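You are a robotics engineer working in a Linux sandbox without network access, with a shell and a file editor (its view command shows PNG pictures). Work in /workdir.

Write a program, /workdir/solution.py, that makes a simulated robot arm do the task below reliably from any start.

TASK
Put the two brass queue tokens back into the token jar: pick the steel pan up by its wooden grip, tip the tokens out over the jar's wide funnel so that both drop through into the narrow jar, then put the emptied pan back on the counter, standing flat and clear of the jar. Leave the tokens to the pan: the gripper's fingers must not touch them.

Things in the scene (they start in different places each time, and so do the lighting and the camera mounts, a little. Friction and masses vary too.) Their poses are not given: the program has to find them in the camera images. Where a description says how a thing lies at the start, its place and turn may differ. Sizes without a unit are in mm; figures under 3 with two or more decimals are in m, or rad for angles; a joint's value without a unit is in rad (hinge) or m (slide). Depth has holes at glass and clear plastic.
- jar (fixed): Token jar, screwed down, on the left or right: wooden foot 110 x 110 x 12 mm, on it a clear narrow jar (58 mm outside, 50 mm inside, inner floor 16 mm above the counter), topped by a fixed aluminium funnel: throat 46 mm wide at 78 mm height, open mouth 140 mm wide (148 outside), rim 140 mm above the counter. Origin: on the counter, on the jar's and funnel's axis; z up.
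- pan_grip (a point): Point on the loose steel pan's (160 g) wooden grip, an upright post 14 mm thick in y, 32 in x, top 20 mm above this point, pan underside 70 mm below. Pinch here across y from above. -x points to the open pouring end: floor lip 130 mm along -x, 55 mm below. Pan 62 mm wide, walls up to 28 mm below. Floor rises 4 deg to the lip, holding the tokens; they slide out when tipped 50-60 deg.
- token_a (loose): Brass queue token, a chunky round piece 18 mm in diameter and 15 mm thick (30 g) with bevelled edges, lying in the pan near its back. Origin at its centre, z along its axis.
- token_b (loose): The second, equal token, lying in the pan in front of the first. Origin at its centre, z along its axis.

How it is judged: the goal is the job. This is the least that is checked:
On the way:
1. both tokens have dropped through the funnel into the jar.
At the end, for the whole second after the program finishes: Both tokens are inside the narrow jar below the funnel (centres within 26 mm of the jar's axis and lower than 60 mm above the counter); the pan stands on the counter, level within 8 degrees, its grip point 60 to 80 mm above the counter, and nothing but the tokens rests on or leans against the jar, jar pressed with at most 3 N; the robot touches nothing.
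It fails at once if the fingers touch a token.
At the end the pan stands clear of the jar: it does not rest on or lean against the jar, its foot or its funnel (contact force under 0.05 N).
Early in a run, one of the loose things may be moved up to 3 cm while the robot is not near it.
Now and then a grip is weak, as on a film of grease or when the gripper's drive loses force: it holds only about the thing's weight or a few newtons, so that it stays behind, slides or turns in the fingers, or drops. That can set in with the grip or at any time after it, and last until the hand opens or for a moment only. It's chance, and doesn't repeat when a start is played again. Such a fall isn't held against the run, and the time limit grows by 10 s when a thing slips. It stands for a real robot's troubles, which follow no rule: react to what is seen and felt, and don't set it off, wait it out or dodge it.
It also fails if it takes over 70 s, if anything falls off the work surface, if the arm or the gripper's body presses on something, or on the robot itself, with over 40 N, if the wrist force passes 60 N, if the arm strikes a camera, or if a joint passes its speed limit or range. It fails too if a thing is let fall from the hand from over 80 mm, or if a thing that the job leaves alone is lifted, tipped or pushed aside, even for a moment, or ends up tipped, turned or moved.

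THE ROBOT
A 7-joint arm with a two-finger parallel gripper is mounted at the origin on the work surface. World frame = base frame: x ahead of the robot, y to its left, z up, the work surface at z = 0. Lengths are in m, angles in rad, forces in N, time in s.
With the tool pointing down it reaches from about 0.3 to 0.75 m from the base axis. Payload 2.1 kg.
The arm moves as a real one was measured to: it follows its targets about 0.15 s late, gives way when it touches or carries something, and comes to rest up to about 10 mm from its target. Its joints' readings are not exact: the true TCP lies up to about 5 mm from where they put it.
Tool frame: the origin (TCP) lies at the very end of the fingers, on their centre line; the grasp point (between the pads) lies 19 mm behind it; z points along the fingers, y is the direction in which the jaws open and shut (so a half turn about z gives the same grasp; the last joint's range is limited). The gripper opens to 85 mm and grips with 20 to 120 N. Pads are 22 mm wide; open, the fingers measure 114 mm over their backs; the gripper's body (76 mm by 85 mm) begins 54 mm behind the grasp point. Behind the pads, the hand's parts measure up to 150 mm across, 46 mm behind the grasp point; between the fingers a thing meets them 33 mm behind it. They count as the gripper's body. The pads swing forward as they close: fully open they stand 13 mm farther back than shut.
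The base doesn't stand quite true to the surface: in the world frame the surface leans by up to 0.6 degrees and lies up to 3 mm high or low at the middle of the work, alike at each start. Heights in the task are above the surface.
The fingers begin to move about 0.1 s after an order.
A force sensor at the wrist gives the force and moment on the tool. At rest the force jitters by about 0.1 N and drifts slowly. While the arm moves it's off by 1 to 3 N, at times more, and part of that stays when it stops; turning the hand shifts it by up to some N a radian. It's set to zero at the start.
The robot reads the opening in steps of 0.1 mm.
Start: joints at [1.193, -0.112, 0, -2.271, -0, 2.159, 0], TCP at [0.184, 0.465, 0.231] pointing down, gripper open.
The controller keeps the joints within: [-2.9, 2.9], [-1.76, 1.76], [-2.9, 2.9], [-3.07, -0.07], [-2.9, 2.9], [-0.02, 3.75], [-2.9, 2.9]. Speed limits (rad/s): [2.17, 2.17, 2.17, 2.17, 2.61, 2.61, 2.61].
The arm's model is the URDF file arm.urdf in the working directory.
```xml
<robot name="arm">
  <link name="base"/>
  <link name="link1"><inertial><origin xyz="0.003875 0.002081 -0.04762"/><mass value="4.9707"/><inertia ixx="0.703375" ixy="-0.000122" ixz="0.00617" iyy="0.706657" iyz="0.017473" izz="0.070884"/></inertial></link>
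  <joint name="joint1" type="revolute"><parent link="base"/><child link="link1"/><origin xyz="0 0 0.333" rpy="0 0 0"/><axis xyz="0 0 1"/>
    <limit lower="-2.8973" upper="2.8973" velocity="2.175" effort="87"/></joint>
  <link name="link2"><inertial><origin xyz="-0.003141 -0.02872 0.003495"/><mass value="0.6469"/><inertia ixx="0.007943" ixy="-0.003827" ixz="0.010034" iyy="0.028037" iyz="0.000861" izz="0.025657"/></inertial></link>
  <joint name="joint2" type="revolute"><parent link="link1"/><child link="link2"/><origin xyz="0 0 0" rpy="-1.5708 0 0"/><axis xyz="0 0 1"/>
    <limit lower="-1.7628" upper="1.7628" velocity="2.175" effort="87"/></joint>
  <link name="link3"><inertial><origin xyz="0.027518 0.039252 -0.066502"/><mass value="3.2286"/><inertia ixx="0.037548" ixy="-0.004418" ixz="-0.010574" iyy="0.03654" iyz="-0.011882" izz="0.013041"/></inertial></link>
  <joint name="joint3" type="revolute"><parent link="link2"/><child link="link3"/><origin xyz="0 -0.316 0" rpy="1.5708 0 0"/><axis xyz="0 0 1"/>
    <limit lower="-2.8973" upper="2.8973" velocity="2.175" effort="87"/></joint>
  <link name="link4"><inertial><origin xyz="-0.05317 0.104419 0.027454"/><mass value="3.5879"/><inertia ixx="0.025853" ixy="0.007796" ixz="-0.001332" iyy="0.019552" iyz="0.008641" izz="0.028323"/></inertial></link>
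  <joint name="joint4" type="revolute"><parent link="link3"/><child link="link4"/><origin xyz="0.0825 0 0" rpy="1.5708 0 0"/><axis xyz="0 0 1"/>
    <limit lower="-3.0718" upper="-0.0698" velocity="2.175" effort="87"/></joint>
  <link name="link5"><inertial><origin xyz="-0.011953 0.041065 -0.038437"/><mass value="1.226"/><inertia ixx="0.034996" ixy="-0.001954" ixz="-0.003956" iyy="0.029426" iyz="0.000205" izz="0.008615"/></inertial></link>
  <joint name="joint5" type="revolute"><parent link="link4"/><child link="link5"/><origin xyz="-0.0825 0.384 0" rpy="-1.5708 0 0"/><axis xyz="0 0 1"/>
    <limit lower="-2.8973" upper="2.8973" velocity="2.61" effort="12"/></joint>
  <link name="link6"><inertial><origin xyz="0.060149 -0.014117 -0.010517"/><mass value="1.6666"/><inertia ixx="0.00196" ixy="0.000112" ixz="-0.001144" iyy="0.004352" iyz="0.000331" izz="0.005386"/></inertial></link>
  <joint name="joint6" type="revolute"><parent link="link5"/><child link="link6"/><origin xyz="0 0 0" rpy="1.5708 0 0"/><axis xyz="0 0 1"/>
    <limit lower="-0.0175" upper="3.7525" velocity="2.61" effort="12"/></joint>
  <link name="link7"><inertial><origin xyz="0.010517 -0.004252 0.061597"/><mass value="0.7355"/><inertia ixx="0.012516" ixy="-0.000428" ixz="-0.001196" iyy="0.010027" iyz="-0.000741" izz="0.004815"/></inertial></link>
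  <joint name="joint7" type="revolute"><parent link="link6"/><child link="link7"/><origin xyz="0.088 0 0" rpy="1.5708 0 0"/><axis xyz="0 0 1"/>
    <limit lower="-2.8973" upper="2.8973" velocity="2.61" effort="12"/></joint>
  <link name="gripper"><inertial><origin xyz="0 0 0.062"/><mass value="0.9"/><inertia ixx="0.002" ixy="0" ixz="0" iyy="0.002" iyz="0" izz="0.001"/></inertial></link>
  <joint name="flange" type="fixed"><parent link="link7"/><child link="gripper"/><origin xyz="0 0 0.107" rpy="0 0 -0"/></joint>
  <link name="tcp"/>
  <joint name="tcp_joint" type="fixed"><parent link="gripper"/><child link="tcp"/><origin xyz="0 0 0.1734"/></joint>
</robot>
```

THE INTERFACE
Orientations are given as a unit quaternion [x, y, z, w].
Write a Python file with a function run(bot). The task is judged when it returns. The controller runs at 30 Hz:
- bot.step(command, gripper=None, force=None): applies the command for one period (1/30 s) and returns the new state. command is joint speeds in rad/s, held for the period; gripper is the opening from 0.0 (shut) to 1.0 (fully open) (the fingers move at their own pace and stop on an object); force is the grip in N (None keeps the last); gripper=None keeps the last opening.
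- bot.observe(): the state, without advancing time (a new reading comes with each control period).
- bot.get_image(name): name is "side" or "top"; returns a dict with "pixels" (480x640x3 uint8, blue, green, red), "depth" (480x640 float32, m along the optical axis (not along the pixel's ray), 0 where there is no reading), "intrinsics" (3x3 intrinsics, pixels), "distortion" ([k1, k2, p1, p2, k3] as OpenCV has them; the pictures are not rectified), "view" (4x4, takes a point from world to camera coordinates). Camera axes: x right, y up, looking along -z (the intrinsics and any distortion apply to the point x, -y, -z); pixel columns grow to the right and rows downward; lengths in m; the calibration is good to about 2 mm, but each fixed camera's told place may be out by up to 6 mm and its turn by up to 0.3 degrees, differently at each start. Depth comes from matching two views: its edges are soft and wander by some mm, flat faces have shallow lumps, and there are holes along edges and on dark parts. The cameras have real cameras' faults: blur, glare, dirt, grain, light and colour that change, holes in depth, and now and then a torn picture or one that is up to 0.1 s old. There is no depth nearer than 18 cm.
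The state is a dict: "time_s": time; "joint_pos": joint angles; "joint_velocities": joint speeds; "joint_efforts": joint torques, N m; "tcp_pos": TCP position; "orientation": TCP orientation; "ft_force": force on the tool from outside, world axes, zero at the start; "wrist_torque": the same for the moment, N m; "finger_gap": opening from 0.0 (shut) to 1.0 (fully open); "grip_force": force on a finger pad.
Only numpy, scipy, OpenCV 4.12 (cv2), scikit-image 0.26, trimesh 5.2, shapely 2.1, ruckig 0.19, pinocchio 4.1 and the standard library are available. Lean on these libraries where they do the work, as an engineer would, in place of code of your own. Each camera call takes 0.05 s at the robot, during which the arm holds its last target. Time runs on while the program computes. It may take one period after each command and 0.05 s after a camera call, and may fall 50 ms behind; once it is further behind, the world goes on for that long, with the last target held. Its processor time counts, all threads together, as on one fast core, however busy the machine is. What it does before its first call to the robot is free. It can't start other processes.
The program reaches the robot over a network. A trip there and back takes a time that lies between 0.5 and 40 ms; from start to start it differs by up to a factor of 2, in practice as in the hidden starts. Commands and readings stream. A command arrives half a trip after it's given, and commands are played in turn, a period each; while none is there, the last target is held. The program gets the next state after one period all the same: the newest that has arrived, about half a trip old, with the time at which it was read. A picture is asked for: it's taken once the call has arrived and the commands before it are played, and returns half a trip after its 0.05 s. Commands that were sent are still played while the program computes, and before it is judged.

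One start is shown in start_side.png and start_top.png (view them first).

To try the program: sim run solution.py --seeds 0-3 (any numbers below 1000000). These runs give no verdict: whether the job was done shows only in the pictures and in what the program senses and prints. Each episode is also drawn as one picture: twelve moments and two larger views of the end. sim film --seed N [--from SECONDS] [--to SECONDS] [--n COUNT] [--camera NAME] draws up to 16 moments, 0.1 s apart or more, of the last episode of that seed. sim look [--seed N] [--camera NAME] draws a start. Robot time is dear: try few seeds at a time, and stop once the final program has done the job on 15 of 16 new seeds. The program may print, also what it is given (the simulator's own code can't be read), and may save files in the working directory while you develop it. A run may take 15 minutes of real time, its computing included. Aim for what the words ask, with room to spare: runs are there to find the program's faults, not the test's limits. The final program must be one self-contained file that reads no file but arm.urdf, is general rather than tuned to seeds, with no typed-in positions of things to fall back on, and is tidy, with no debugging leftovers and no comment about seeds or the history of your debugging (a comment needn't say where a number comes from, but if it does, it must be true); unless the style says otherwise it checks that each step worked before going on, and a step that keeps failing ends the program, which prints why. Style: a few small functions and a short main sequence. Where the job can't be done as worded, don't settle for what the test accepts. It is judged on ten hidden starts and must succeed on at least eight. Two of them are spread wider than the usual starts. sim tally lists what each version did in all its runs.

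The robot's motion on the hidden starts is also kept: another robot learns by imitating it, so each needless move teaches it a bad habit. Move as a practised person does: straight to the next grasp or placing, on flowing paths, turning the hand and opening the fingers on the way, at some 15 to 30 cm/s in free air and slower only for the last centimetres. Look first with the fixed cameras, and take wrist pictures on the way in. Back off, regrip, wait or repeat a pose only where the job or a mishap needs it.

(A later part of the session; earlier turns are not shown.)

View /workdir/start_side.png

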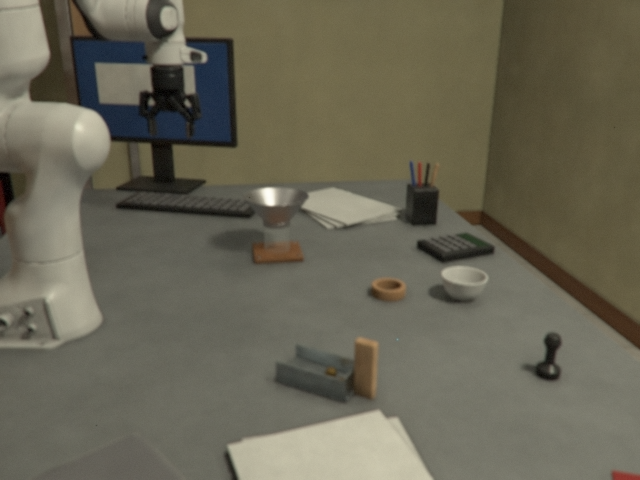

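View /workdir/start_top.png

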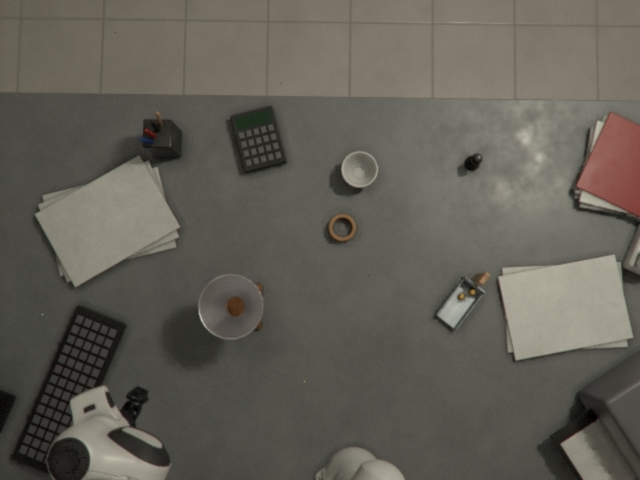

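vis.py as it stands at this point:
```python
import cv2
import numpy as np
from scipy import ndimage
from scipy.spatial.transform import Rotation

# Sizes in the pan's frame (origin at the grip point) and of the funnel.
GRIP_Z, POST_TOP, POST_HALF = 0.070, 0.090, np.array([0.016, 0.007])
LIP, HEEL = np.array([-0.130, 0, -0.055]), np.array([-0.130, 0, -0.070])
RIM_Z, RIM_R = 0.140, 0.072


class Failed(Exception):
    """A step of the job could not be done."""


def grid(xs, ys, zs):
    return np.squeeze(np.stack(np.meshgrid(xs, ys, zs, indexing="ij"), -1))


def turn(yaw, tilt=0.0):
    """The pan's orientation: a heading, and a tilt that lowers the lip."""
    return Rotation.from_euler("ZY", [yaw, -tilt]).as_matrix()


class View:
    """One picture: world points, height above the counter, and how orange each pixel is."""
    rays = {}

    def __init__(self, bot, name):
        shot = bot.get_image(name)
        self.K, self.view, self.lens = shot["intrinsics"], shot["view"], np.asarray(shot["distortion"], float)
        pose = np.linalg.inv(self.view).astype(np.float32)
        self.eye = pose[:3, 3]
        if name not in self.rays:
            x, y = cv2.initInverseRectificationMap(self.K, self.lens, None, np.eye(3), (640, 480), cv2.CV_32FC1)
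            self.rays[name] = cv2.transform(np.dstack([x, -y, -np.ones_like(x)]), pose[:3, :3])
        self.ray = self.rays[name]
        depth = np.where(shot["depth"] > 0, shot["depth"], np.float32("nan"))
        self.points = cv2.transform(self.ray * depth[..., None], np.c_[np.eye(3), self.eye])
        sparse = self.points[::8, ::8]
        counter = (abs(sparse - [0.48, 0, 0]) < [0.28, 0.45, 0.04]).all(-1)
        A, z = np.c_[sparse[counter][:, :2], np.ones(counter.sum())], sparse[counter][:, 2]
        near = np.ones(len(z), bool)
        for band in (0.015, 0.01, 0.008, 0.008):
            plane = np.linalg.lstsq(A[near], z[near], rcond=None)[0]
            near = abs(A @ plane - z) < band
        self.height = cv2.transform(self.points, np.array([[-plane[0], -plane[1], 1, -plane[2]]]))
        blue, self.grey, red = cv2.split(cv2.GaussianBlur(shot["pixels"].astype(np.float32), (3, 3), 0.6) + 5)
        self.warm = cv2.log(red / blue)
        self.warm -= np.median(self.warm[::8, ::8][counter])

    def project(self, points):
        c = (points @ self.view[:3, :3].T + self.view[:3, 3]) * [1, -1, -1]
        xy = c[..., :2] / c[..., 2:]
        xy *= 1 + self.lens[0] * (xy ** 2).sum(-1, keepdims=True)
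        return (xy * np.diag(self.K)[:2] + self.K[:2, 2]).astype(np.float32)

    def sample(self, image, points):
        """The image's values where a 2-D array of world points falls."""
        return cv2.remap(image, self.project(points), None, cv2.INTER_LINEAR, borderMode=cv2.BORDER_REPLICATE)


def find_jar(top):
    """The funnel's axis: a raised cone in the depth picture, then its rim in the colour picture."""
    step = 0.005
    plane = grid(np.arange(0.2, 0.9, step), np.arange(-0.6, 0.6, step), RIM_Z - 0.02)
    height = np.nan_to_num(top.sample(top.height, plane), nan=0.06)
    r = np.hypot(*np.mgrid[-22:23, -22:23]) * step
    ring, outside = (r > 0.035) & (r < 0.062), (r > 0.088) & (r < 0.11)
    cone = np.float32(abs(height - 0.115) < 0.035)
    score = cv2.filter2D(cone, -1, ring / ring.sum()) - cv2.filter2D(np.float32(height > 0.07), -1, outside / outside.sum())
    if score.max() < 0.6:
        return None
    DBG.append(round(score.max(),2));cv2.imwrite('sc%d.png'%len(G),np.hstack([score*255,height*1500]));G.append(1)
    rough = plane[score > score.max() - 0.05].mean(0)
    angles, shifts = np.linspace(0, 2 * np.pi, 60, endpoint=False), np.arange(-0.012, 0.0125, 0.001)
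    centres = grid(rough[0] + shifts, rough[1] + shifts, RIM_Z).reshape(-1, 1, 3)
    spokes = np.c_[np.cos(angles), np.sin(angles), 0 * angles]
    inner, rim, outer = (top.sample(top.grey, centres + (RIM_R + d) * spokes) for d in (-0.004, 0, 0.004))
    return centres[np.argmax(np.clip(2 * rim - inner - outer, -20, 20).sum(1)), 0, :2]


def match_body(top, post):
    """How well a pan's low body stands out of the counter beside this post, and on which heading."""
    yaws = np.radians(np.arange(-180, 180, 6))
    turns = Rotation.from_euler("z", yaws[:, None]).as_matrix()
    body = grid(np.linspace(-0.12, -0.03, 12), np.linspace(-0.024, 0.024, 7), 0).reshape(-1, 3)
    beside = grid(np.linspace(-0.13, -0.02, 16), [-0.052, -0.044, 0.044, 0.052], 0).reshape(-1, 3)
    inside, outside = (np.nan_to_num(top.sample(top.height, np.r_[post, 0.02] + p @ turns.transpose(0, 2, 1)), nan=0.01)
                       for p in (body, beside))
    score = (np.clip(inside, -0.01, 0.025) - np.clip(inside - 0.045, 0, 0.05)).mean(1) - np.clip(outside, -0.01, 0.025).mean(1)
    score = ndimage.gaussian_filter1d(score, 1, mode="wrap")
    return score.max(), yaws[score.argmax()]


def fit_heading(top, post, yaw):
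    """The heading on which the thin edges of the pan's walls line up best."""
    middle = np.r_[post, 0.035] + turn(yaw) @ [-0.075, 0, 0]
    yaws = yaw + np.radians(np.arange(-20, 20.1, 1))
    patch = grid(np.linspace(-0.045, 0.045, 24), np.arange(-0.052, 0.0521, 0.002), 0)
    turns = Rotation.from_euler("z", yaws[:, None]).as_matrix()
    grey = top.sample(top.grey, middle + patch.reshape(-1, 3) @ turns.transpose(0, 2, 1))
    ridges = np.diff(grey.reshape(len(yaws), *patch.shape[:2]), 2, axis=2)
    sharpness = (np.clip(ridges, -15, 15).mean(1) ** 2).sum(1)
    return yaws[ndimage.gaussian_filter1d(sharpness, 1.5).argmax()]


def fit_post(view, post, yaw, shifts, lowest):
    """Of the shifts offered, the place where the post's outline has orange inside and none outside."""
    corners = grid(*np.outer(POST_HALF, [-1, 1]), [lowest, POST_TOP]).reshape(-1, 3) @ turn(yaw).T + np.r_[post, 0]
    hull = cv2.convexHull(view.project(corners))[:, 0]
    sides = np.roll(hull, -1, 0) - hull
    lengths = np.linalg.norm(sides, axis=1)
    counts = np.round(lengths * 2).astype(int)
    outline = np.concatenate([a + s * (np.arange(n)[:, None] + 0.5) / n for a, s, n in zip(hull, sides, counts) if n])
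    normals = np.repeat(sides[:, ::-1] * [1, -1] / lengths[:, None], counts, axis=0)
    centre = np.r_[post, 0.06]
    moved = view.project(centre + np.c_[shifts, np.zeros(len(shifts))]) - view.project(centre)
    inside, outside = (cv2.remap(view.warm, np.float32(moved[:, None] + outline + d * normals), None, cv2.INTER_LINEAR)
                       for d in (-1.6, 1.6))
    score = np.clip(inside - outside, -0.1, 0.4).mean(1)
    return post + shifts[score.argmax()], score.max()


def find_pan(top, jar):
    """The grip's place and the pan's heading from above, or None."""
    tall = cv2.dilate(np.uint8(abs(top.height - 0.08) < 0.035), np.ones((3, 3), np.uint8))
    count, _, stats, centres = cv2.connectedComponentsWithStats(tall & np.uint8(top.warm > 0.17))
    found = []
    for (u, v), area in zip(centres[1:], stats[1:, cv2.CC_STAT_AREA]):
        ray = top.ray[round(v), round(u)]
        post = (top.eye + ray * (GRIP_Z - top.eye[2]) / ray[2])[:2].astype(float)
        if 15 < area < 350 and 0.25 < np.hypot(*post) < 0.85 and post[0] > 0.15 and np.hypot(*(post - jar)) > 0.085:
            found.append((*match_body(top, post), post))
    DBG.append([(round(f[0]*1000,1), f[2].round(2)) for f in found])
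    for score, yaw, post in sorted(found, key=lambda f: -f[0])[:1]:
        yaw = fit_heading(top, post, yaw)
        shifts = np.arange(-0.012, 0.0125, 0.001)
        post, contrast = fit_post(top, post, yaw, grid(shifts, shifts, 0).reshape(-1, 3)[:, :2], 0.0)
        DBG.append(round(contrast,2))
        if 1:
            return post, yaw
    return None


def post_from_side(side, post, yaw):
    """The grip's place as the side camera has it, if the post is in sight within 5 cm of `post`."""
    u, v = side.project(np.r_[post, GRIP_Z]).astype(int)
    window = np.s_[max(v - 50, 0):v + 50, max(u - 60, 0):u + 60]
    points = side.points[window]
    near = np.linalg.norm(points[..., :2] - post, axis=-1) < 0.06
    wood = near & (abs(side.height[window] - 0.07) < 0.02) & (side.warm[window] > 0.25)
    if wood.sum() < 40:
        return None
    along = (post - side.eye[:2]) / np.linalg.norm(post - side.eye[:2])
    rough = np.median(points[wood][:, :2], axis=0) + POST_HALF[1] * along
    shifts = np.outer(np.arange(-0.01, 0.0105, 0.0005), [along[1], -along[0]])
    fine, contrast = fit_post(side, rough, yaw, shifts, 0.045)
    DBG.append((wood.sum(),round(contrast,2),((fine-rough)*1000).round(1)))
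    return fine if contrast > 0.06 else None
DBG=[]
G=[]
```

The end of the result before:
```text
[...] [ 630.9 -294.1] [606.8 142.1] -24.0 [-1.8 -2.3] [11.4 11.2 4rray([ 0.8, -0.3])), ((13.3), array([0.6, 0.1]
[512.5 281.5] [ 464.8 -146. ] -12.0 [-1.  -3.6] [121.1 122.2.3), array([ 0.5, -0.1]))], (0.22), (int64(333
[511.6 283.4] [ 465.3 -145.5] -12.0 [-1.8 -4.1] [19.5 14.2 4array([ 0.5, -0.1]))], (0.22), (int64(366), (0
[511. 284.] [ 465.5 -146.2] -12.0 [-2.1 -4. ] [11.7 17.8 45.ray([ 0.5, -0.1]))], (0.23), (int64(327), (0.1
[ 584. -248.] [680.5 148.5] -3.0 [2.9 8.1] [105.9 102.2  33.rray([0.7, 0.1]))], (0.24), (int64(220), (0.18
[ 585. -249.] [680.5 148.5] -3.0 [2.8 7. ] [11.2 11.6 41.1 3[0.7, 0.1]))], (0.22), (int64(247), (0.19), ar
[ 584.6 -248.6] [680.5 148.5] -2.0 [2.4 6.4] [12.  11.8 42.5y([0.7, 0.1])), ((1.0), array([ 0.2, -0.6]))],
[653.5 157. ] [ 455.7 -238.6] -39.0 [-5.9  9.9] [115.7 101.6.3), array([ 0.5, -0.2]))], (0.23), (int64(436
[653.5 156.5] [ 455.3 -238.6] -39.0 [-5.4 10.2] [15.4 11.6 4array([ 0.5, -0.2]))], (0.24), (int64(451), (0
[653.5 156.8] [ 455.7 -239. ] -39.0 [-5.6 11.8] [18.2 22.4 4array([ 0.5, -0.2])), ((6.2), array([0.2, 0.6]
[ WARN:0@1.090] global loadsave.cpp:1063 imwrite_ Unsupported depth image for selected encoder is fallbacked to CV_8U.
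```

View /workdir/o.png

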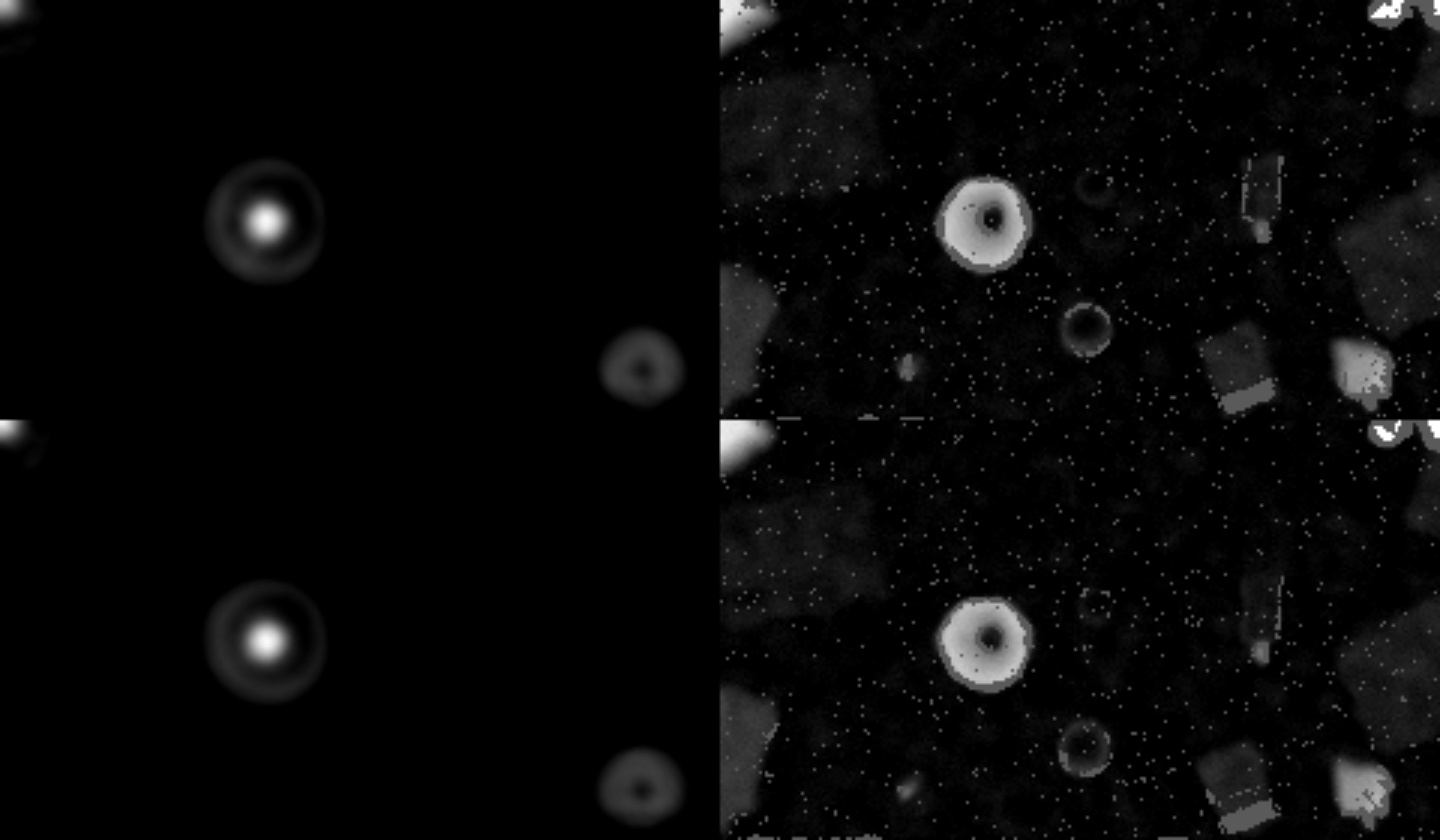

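```bash
cd /workdir; python3 - <<'E'
import re
s=open('vis.py').read()
s='\n'.join(l for l in s.split('\n') if 'DBG' not in l and l!='G=[]')
s=s.replace("if 1:","if score > 0.004 and contrast > 0.1:")
s=s.replace("cv2.filter2D(cone, -1, ring / ring.sum()) - cv2.filter2D(np.float32(height > 0.07), -1, outside / outside.sum())","(cv2.filter2D(cone, -1, ring / ring.sum(), borderType=cv2.BORDER_CONSTANT)\n             - cv2.filter2D(np.float32(height > 0.07), -1, outside / outside.sum()))")
s=s.replace("rough = plane[score > score.max() - 0.05].mean(0)","rough = plane.reshape(-1, 3)[score.argmax()]")
s=s.replace("import cv2\nimport numpy as np\n","from collections import deque\n\nimport cv2\nimport numpy as np\nimport pinocchio as pin\n")
open('vis.py','w').write(s)
open('v1.py','w').write(s+'''
DT=1/30
class Arm:
    def __init__(self, bot):
        self.model = pin.buildModelFromUrdf("arm.urdf")
        self.data, self.tcp = self.model.createData(), self.model.getFrameId("tcp")
        self.bot, self.state = bot, bot.observe()
        self.q = np.array(self.state["joint_pos"])
        self.pose = self.measured()
        self.blend = np.hanning(15)[1:-1] / np.hanning(15).sum()
        self.recent = deque([self.pose] * len(self.blend), len(self.blend))
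        self.opening, self.force = 1.0, 100
    def measured(self):
        R = Rotation.from_quat(self.state["orientation"]).as_matrix() * [1, -1, -1]
        yaw, pitch, _ = Rotation.from_matrix(R).as_euler("ZYX")
        return np.r_[self.state["tcp_pos"] + 0.019 * R[:, 2], yaw, -pitch]
    def tick(self):
        self.recent.append(self.pose)
        pose = self.blend @ np.array(self.recent)
        self.bot.ref=pose
        R = turn(*pose[3:])
        J = pin.computeFrameJacobian(self.model, self.data, self.q, self.tcp, pin.LOCAL_WORLD_ALIGNED)
        now = pin.updateFramePlacement(self.model, self.data, self.tcp)
        error = np.r_[pose[:3] - 0.019 * R[:, 2] - now.translation, pin.log3(R * [1, -1, -1] @ now.rotation.T)]
        inverse = J.T @ np.linalg.inv(J @ J.T + 1e-4 * np.eye(6))
        posture = np.zeros(7); posture[2] = -1.5 * self.q[2] * DT
        speeds = (inverse @ error + posture - inverse @ J @ posture) / DT
        speeds /= max(1, abs(speeds).max() / 1.6)
        self.q = self.q + speeds * DT
        self.state = self.bot.step(speeds, gripper=self.opening, force=self.force)
    def go(self, goal, speed, spin=0.9):
        start, goal = self.pose, np.array(goal, float)
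        way = goal - start
        steps = max(1, round(max(np.linalg.norm(way[:3]) / speed, np.linalg.norm(way[3:]) / spin) / DT))
        for i in range(steps):
            self.pose = start + way * (i + 1) / steps
            self.tick()
    def wait(self, t):
        for _ in range(round(t / DT)): self.tick()

def pour_pose(jar, yaw, tilt):
    s=np.interp(tilt,[.3,.9],[0,1])
    lip = np.r_[jar, RIM_Z + 0.035-.025*s] + turn(yaw) @ [0.02, 0, 0]
    return np.r_[lip - turn(yaw, tilt) @ LIP, yaw, tilt]

def run(bot):
    arm = Arm(bot)
    top, side = View(bot, "top"), View(bot, "side")
    jar = find_jar(top); post, yaw = find_pan(top, jar); s = post_from_side(side, post, yaw)
    print(jar, post, yaw, s)
    off = np.zeros(2) if s is None else (s - post) * [.6, .3]
    post = post + off; jar = jar + off
    arm.opening = .7
    d = post - arm.pose[:2]; d /= np.linalg.norm(d)
    arm.go([*(post - .06 * d), .205, yaw, 0], .28)
    arm.go([*post, .16, yaw, 0], .2)
    arm.go([*post, .125, yaw, 0], .12)
    s2 = post_from_side(View(bot, "side"), post, yaw); print('again', s2)
    if s is not None and s2 is not None and np.linalg.norm(s2 - s) > .008: post = post + s2 - s; print("MOVED")
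    arm.go([*post, .11, yaw, 0], .1)
    arm.go([*post, .072, yaw, 0], .08)
    arm.wait(.45); print(arm.measured() - arm.pose)
    arm.opening = 0; arm.wait(.9); print(arm.state)
    hy = np.arctan2(jar[1], jar[0]) - np.sign(jar[1] - post[1]) * np.radians(70)
    first = pour_pose(jar, hy, .3)
    arm.go([*post, .11, yaw, 0], .15)
    mid = (arm.pose * .7 + first * .3); mid[2] = .24; mid[4] = 0
    arm.go(mid, .25)
    bot.get_image('side')
    arm.go(first, .25)
    for t in np.arange(.4, 1.21, .1): arm.go(pour_pose(jar, hy, t), .2, .6 if t < .75 else .3)
    arm.wait(1.0); bot.get_image('side'); bot.get_image('top')
    for t in np.arange(1.1, .29, -.2): arm.go(pour_pose(jar, hy, t) + [0, 0, .01, 0, 0], .25)
    bot.get_image('side'); bot.get_image('top')
    arm.go(mid, .25)
    arm.go([*post, .11, yaw, 0], .22)
    arm.go([*post, .07, yaw, 0], .06); arm.wait(.6)
    arm.opening = .6; arm.wait(.5)
    arm.go([*post, .17, yaw, 0], .2); arm.wait(.6)
    bot.get_image('side'); bot.get_image('top')
''')
E
cat > logwrap.txt <<'E'

import pickle as _p, traceback as _tb, os as _os
class _Log:
    def __init__(s,b): s.b=b;s.S=[];s.I=[];s.ref=None
    def observe(s): return s.b.observe()
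    def step(s,c,gripper=None,force=None):
        r=s.b.step(c,gripper=gripper,force=force);s.S.append(dict(r,cmd=np.array(c),g=gripper,ref=s.ref));return r
    def get_image(s,n):
        r=s.b.get_image(n);s.I.append((n,len(s.S),r));return r
_run=run
def run(bot):
    L=_Log(bot)
    try:_run(L)
    except Exception:_tb.print_exc()
    name='data/run_%03d.pkl'%len([f for f in _os.listdir('data') if f.startswith('run_')])
    name=name[:-4]+'_%d.pkl'%(abs(L.I[0][2]['view'][0,3])*1e7%1000)
    _p.dump((L.S,L.I),open(name,'wb'));print(name)
E
cat v1.py logwrap.txt > dbg.py; sim run dbg.py --seeds 0-3; ls pics
```

```text
seed 0: ran (17.19 s)
  peaks (forces smoothed over 0.04 s; joint_speed as a share of its limit): {'wrist_N': 6.78, 'joint_speed': 0.6}
  printed:
    [ 0.567 -0.159] [0.59028511 0.31151299] -0.08726646259971649 [0.58568921 0.31971004]
    again [0.58512095 0.31678289]
    [-0.00454239 -0.00343769  0.00093663 -0.00479106 -0.01392021]
    {'time_s': 4.3, 'joint_pos': array([ 0.55063529,  0.60447486, -0.06732243, -1.74602231,  0.05708274,
            2.33090074,  0.54549423]), 'joint_velocities': array([-2.33063534e-02,  4.03873238e-04,  2.73526527e-02,  8.95981467e-04,
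           -1.67371561e-02,  2.52288843e-06, -1.03505756e-03]), 'joint_efforts': array([ -0.67923239, -45.96398048,   0.32627442,  21.49239034,
            -0.30486656,   3.43053702,   0.08087249]), 'tcp_pos': array([0.58324161, 0.31211091, 0.05349683]), 'orientation': array([ 0.99893972, -0.04515102, -0.00839585,  0.00321486]), 'ft_force': array([ 3.94323039, -5.15503459,  2.53298605]), 'wrist_torque': array([-0.3067631 ,  0.05568559, -0.0930308 ]), 'grip_force': 33.95016252994537, 'finger_gap': 0.15907494145199064}
    data/run_003_372.pkl
seed 1: ran (17.64 s)
  peaks (forces smoothed over 0.04 s; joint_speed as a share of its limit): {'wrist_N': 9.51, 'joint_speed': 0.6}
  printed:
    [0.564 0.246] [ 0.56413525 -0.11061228] 0.3665191429188092 [ 0.56833502 -0.12345097]
    again [ 0.56905543 -0.1215282 ]
    [-0.00481224  0.00011055  0.00112761 -0.00677962 -0.02444712]
    {'time_s': 5.0917, 'joint_pos': array([-0.09832768,  0.38990541, -0.10058824, -2.11391608,  0.06680077,
            2.48729673, -0.60337226]), 'joint_velocities': array([-0.04431938,  0.00140364,  0.04638568,  0.00318848, -0.02138534,
            0.00239173, -0.00185858]), 'joint_efforts': array([ -1.02039681, -38.35710082,   0.05666887,  19.2775522 ,
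            -0.26449788,   3.16753822,  -0.04142827]), 'tcp_pos': array([ 0.5641154 , -0.11331844,  0.05381756]), 'orientation': array([ 0.98396397,  0.17823232, -0.00591924, -0.00362014]), 'ft_force': array([-4.09014329, -0.70399432,  4.9003892 ]), 'wrist_torque': array([-0.29093629,  0.67679976, -0.05215298]), 'grip_force': 98.27543020248413, 'finger_gap': 0.14902810304449648}
    data/run_001_641.pkl
seed 2: ran (17.76 s)
  peaks (forces smoothed over 0.04 s; joint_speed as a share of its limit): {'wrist_N': 8.67, 'joint_speed': 0.51}
  printed:
    [ 0.601 -0.105] [0.57567544 0.16909255] -0.4712388980384689 [0.56920107 0.17755503]
    again [0.5696322  0.17754791]
    [-0.00462567 -0.00328649  0.00126254 -0.00440801 -0.00551787]
    {'time_s': 4.6917, 'joint_pos': array([ 0.36086581,  0.43194844, -0.0709184 , -2.04171829,  0.04363653,
            2.45380221,  0.74143513]), 'joint_velocities': array([-0.02625969, -0.00057377,  0.0241303 ,  0.00095893, -0.00073692,
            0.00116832,  0.00121264]), 'joint_efforts': array([ -0.55473887, -40.18633218,   0.5785105 ,  20.07469858,
            -0.06647028,   3.42392755,  -0.11929292]), 'tcp_pos': array([0.56775361, 0.16976522, 0.05357299]), 'orientation': array([ 0.97138576, -0.23732632, -0.00742168,  0.00555331]), 'ft_force': array([-1.86851489, -1.31087808,  1.73726766]), 'wrist_torque': array([-0.14256087,  0.04632377, -0.00716642]), 'grip_force': 97.62463688850403, 'finger_gap': 0.1507025761124122}
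    data/run_000_10.pkl
seed 3: ran (18.18 s)
  peaks (forces smoothed over 0.04 s; joint_speed as a share of its limit): {'wrist_N': 8.89, 'joint_speed': 0.61}
  printed:
    [0.564 0.117] [ 0.54437325 -0.2633634 ] 0.17453292519943298 [ 0.54483998 -0.25540563]
    again [ 0.54687904 -0.25617308]
    [-0.00436274  0.00218296  0.00134397 -0.00631321 -0.02156459]
    {'time_s': 5.525, 'joint_pos': array([-0.34136102,  0.45123488, -0.10643716, -2.01251318,  0.0804719 ,
            2.44527655, -0.67432362]), 'joint_velocities': array([-0.04628309,  0.00083022,  0.04727684,  0.00399917, -0.02779181,
            0.00038525, -0.00117312]), 'joint_efforts': array([ -1.5210975 , -40.68370075,  -0.67098197,  19.91688944,
            -0.33091154,   3.24756936,   0.19915215]), 'tcp_pos': array([ 0.54265029, -0.25795493,  0.05349145]), 'orientation': array([ 0.99616172,  0.08718611, -0.00502067, -0.00593334]), 'ft_force': array([-0.29277276, -0.4536793 ,  3.65345577]), 'wrist_torque': array([-0.00436098,  0.51094188, -0.05487492]), 'grip_force': 97.62005567550659, 'finger_gap': 0.14902810304449648}
    data/run_002_611.pkl
seed 0 drawn, picture: /workdir/pics/film_12_0.png
seed 1 drawn, picture: /workdir/pics/film_12_1.png
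seed 2 drawn, picture: /workdir/pics/film_12_2.png
seed 3 drawn, picture: /workdir/pics/film_12_3.png
4 run
film_12_0.png
film_12_1.png
film_12_2.png
film_12_3.png
```

View /workdir/pics/film_12_0.png

View /workdir/pics/film_12_1.png

```bash
cd /workdir; cat > plot.py <<'E'
import pickle,cv2,numpy as np,sys,glob
from scipy.spatial.transform import Rotation as Ro
def meas(s):
    R=Ro.from_quat(s['orientation']).as_matrix()*[1,-1,-1];y,p,r=Ro.from_matrix(R).as_euler('ZYX')
    return np.r_[s['tcp_pos']+.019*R[:,2],y,-p],R
def panel(t,Y,name,lim,W=950,H=190):
    im=np.full((H,W,3),255,np.uint8);Y=np.array(Y).reshape(len(t),-1);X=lambda t_:(t_/t[-1]*(W-1));yy=lambda v:(H-1)*(1-(v-lim[0])/(lim[1]-lim[0]))
    for k in range(int(t[-1])+1):cv2.line(im,(int(X(k)),0),(int(X(k)),H),(225,)*3);cv2.putText(im,str(k),(int(X(k)),H-3),0,.35,(0,0,0))
    for v in np.linspace(*lim,5):cv2.line(im,(0,int(yy(v))),(W,int(yy(v))),(200,)*3);cv2.putText(im,'%.3g'%v,(0,int(yy(v))+10),0,.35,(0,0,0))
    for c,y in zip([(0,0,255),(0,160,0),(255,0,0),(0,0,0),(200,0,200)],Y.T):cv2.polylines(im,[np.c_[X(t),np.clip(yy(y),-5,H+5)].astype(np.int32)],0,c,1,cv2.LINE_AA)
    cv2.putText(im,name,(60,14),0,.5,(0,0,0));return im
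def col(f):
    S,I=pickle.load(open(f,'rb'));t=np.array([s['time_s'] for s in S]);M=np.array([meas(s)[0] for s in S]);R=[meas(s)[1] for s in S]
    g=lambda k:np.array([s[k] for s in S]);ref=g('ref')
    v=np.linalg.norm(np.diff(M[:,:3],axis=0),axis=1)/np.maximum(np.diff(t),1e-3)
    Fl=np.array([r.T@x for r,x in zip(R,g('ft_force'))]);Tl=np.array([r.T@x for r,x in zip(R,g('wrist_torque'))])
    return np.vstack([panel(t,np.c_[np.r_[0,v],M[:,2],M[:,4]/3],f+' speed,z,tilt/3',(0,.4)),panel(t[5:],(M[5:]-ref[:-5])*[1,1,1,.2,.2],'err',(-.02,.02)),
      panel(t,g('ft_force'),'F world',(-8,8)),panel(t,Fl,'F pan',(-8,8)),panel(t,Tl,'T pan',(-.8,.8)),panel(t,np.c_[g('grip_force'),g('finger_gap')*85*4],'grip,gap*4',(0,120))])
if __name__=='__main__':
    c=[col(glob.glob('data/run_%03d*'%int(a))[0] if len(a)<4 else a) for a in sys.argv[1:]]
    if len(c)>2: c=c+[c[0]*0]*(len(c)%2);im=np.vstack([np.hstack(c[i:i+2]) for i in range(0,len(c),2)])
    else: im=np.hstack(c)
    cv2.imwrite('p.png',im)
E
python3 plot.py 3 1 0 2
```

View /workdir/p.png

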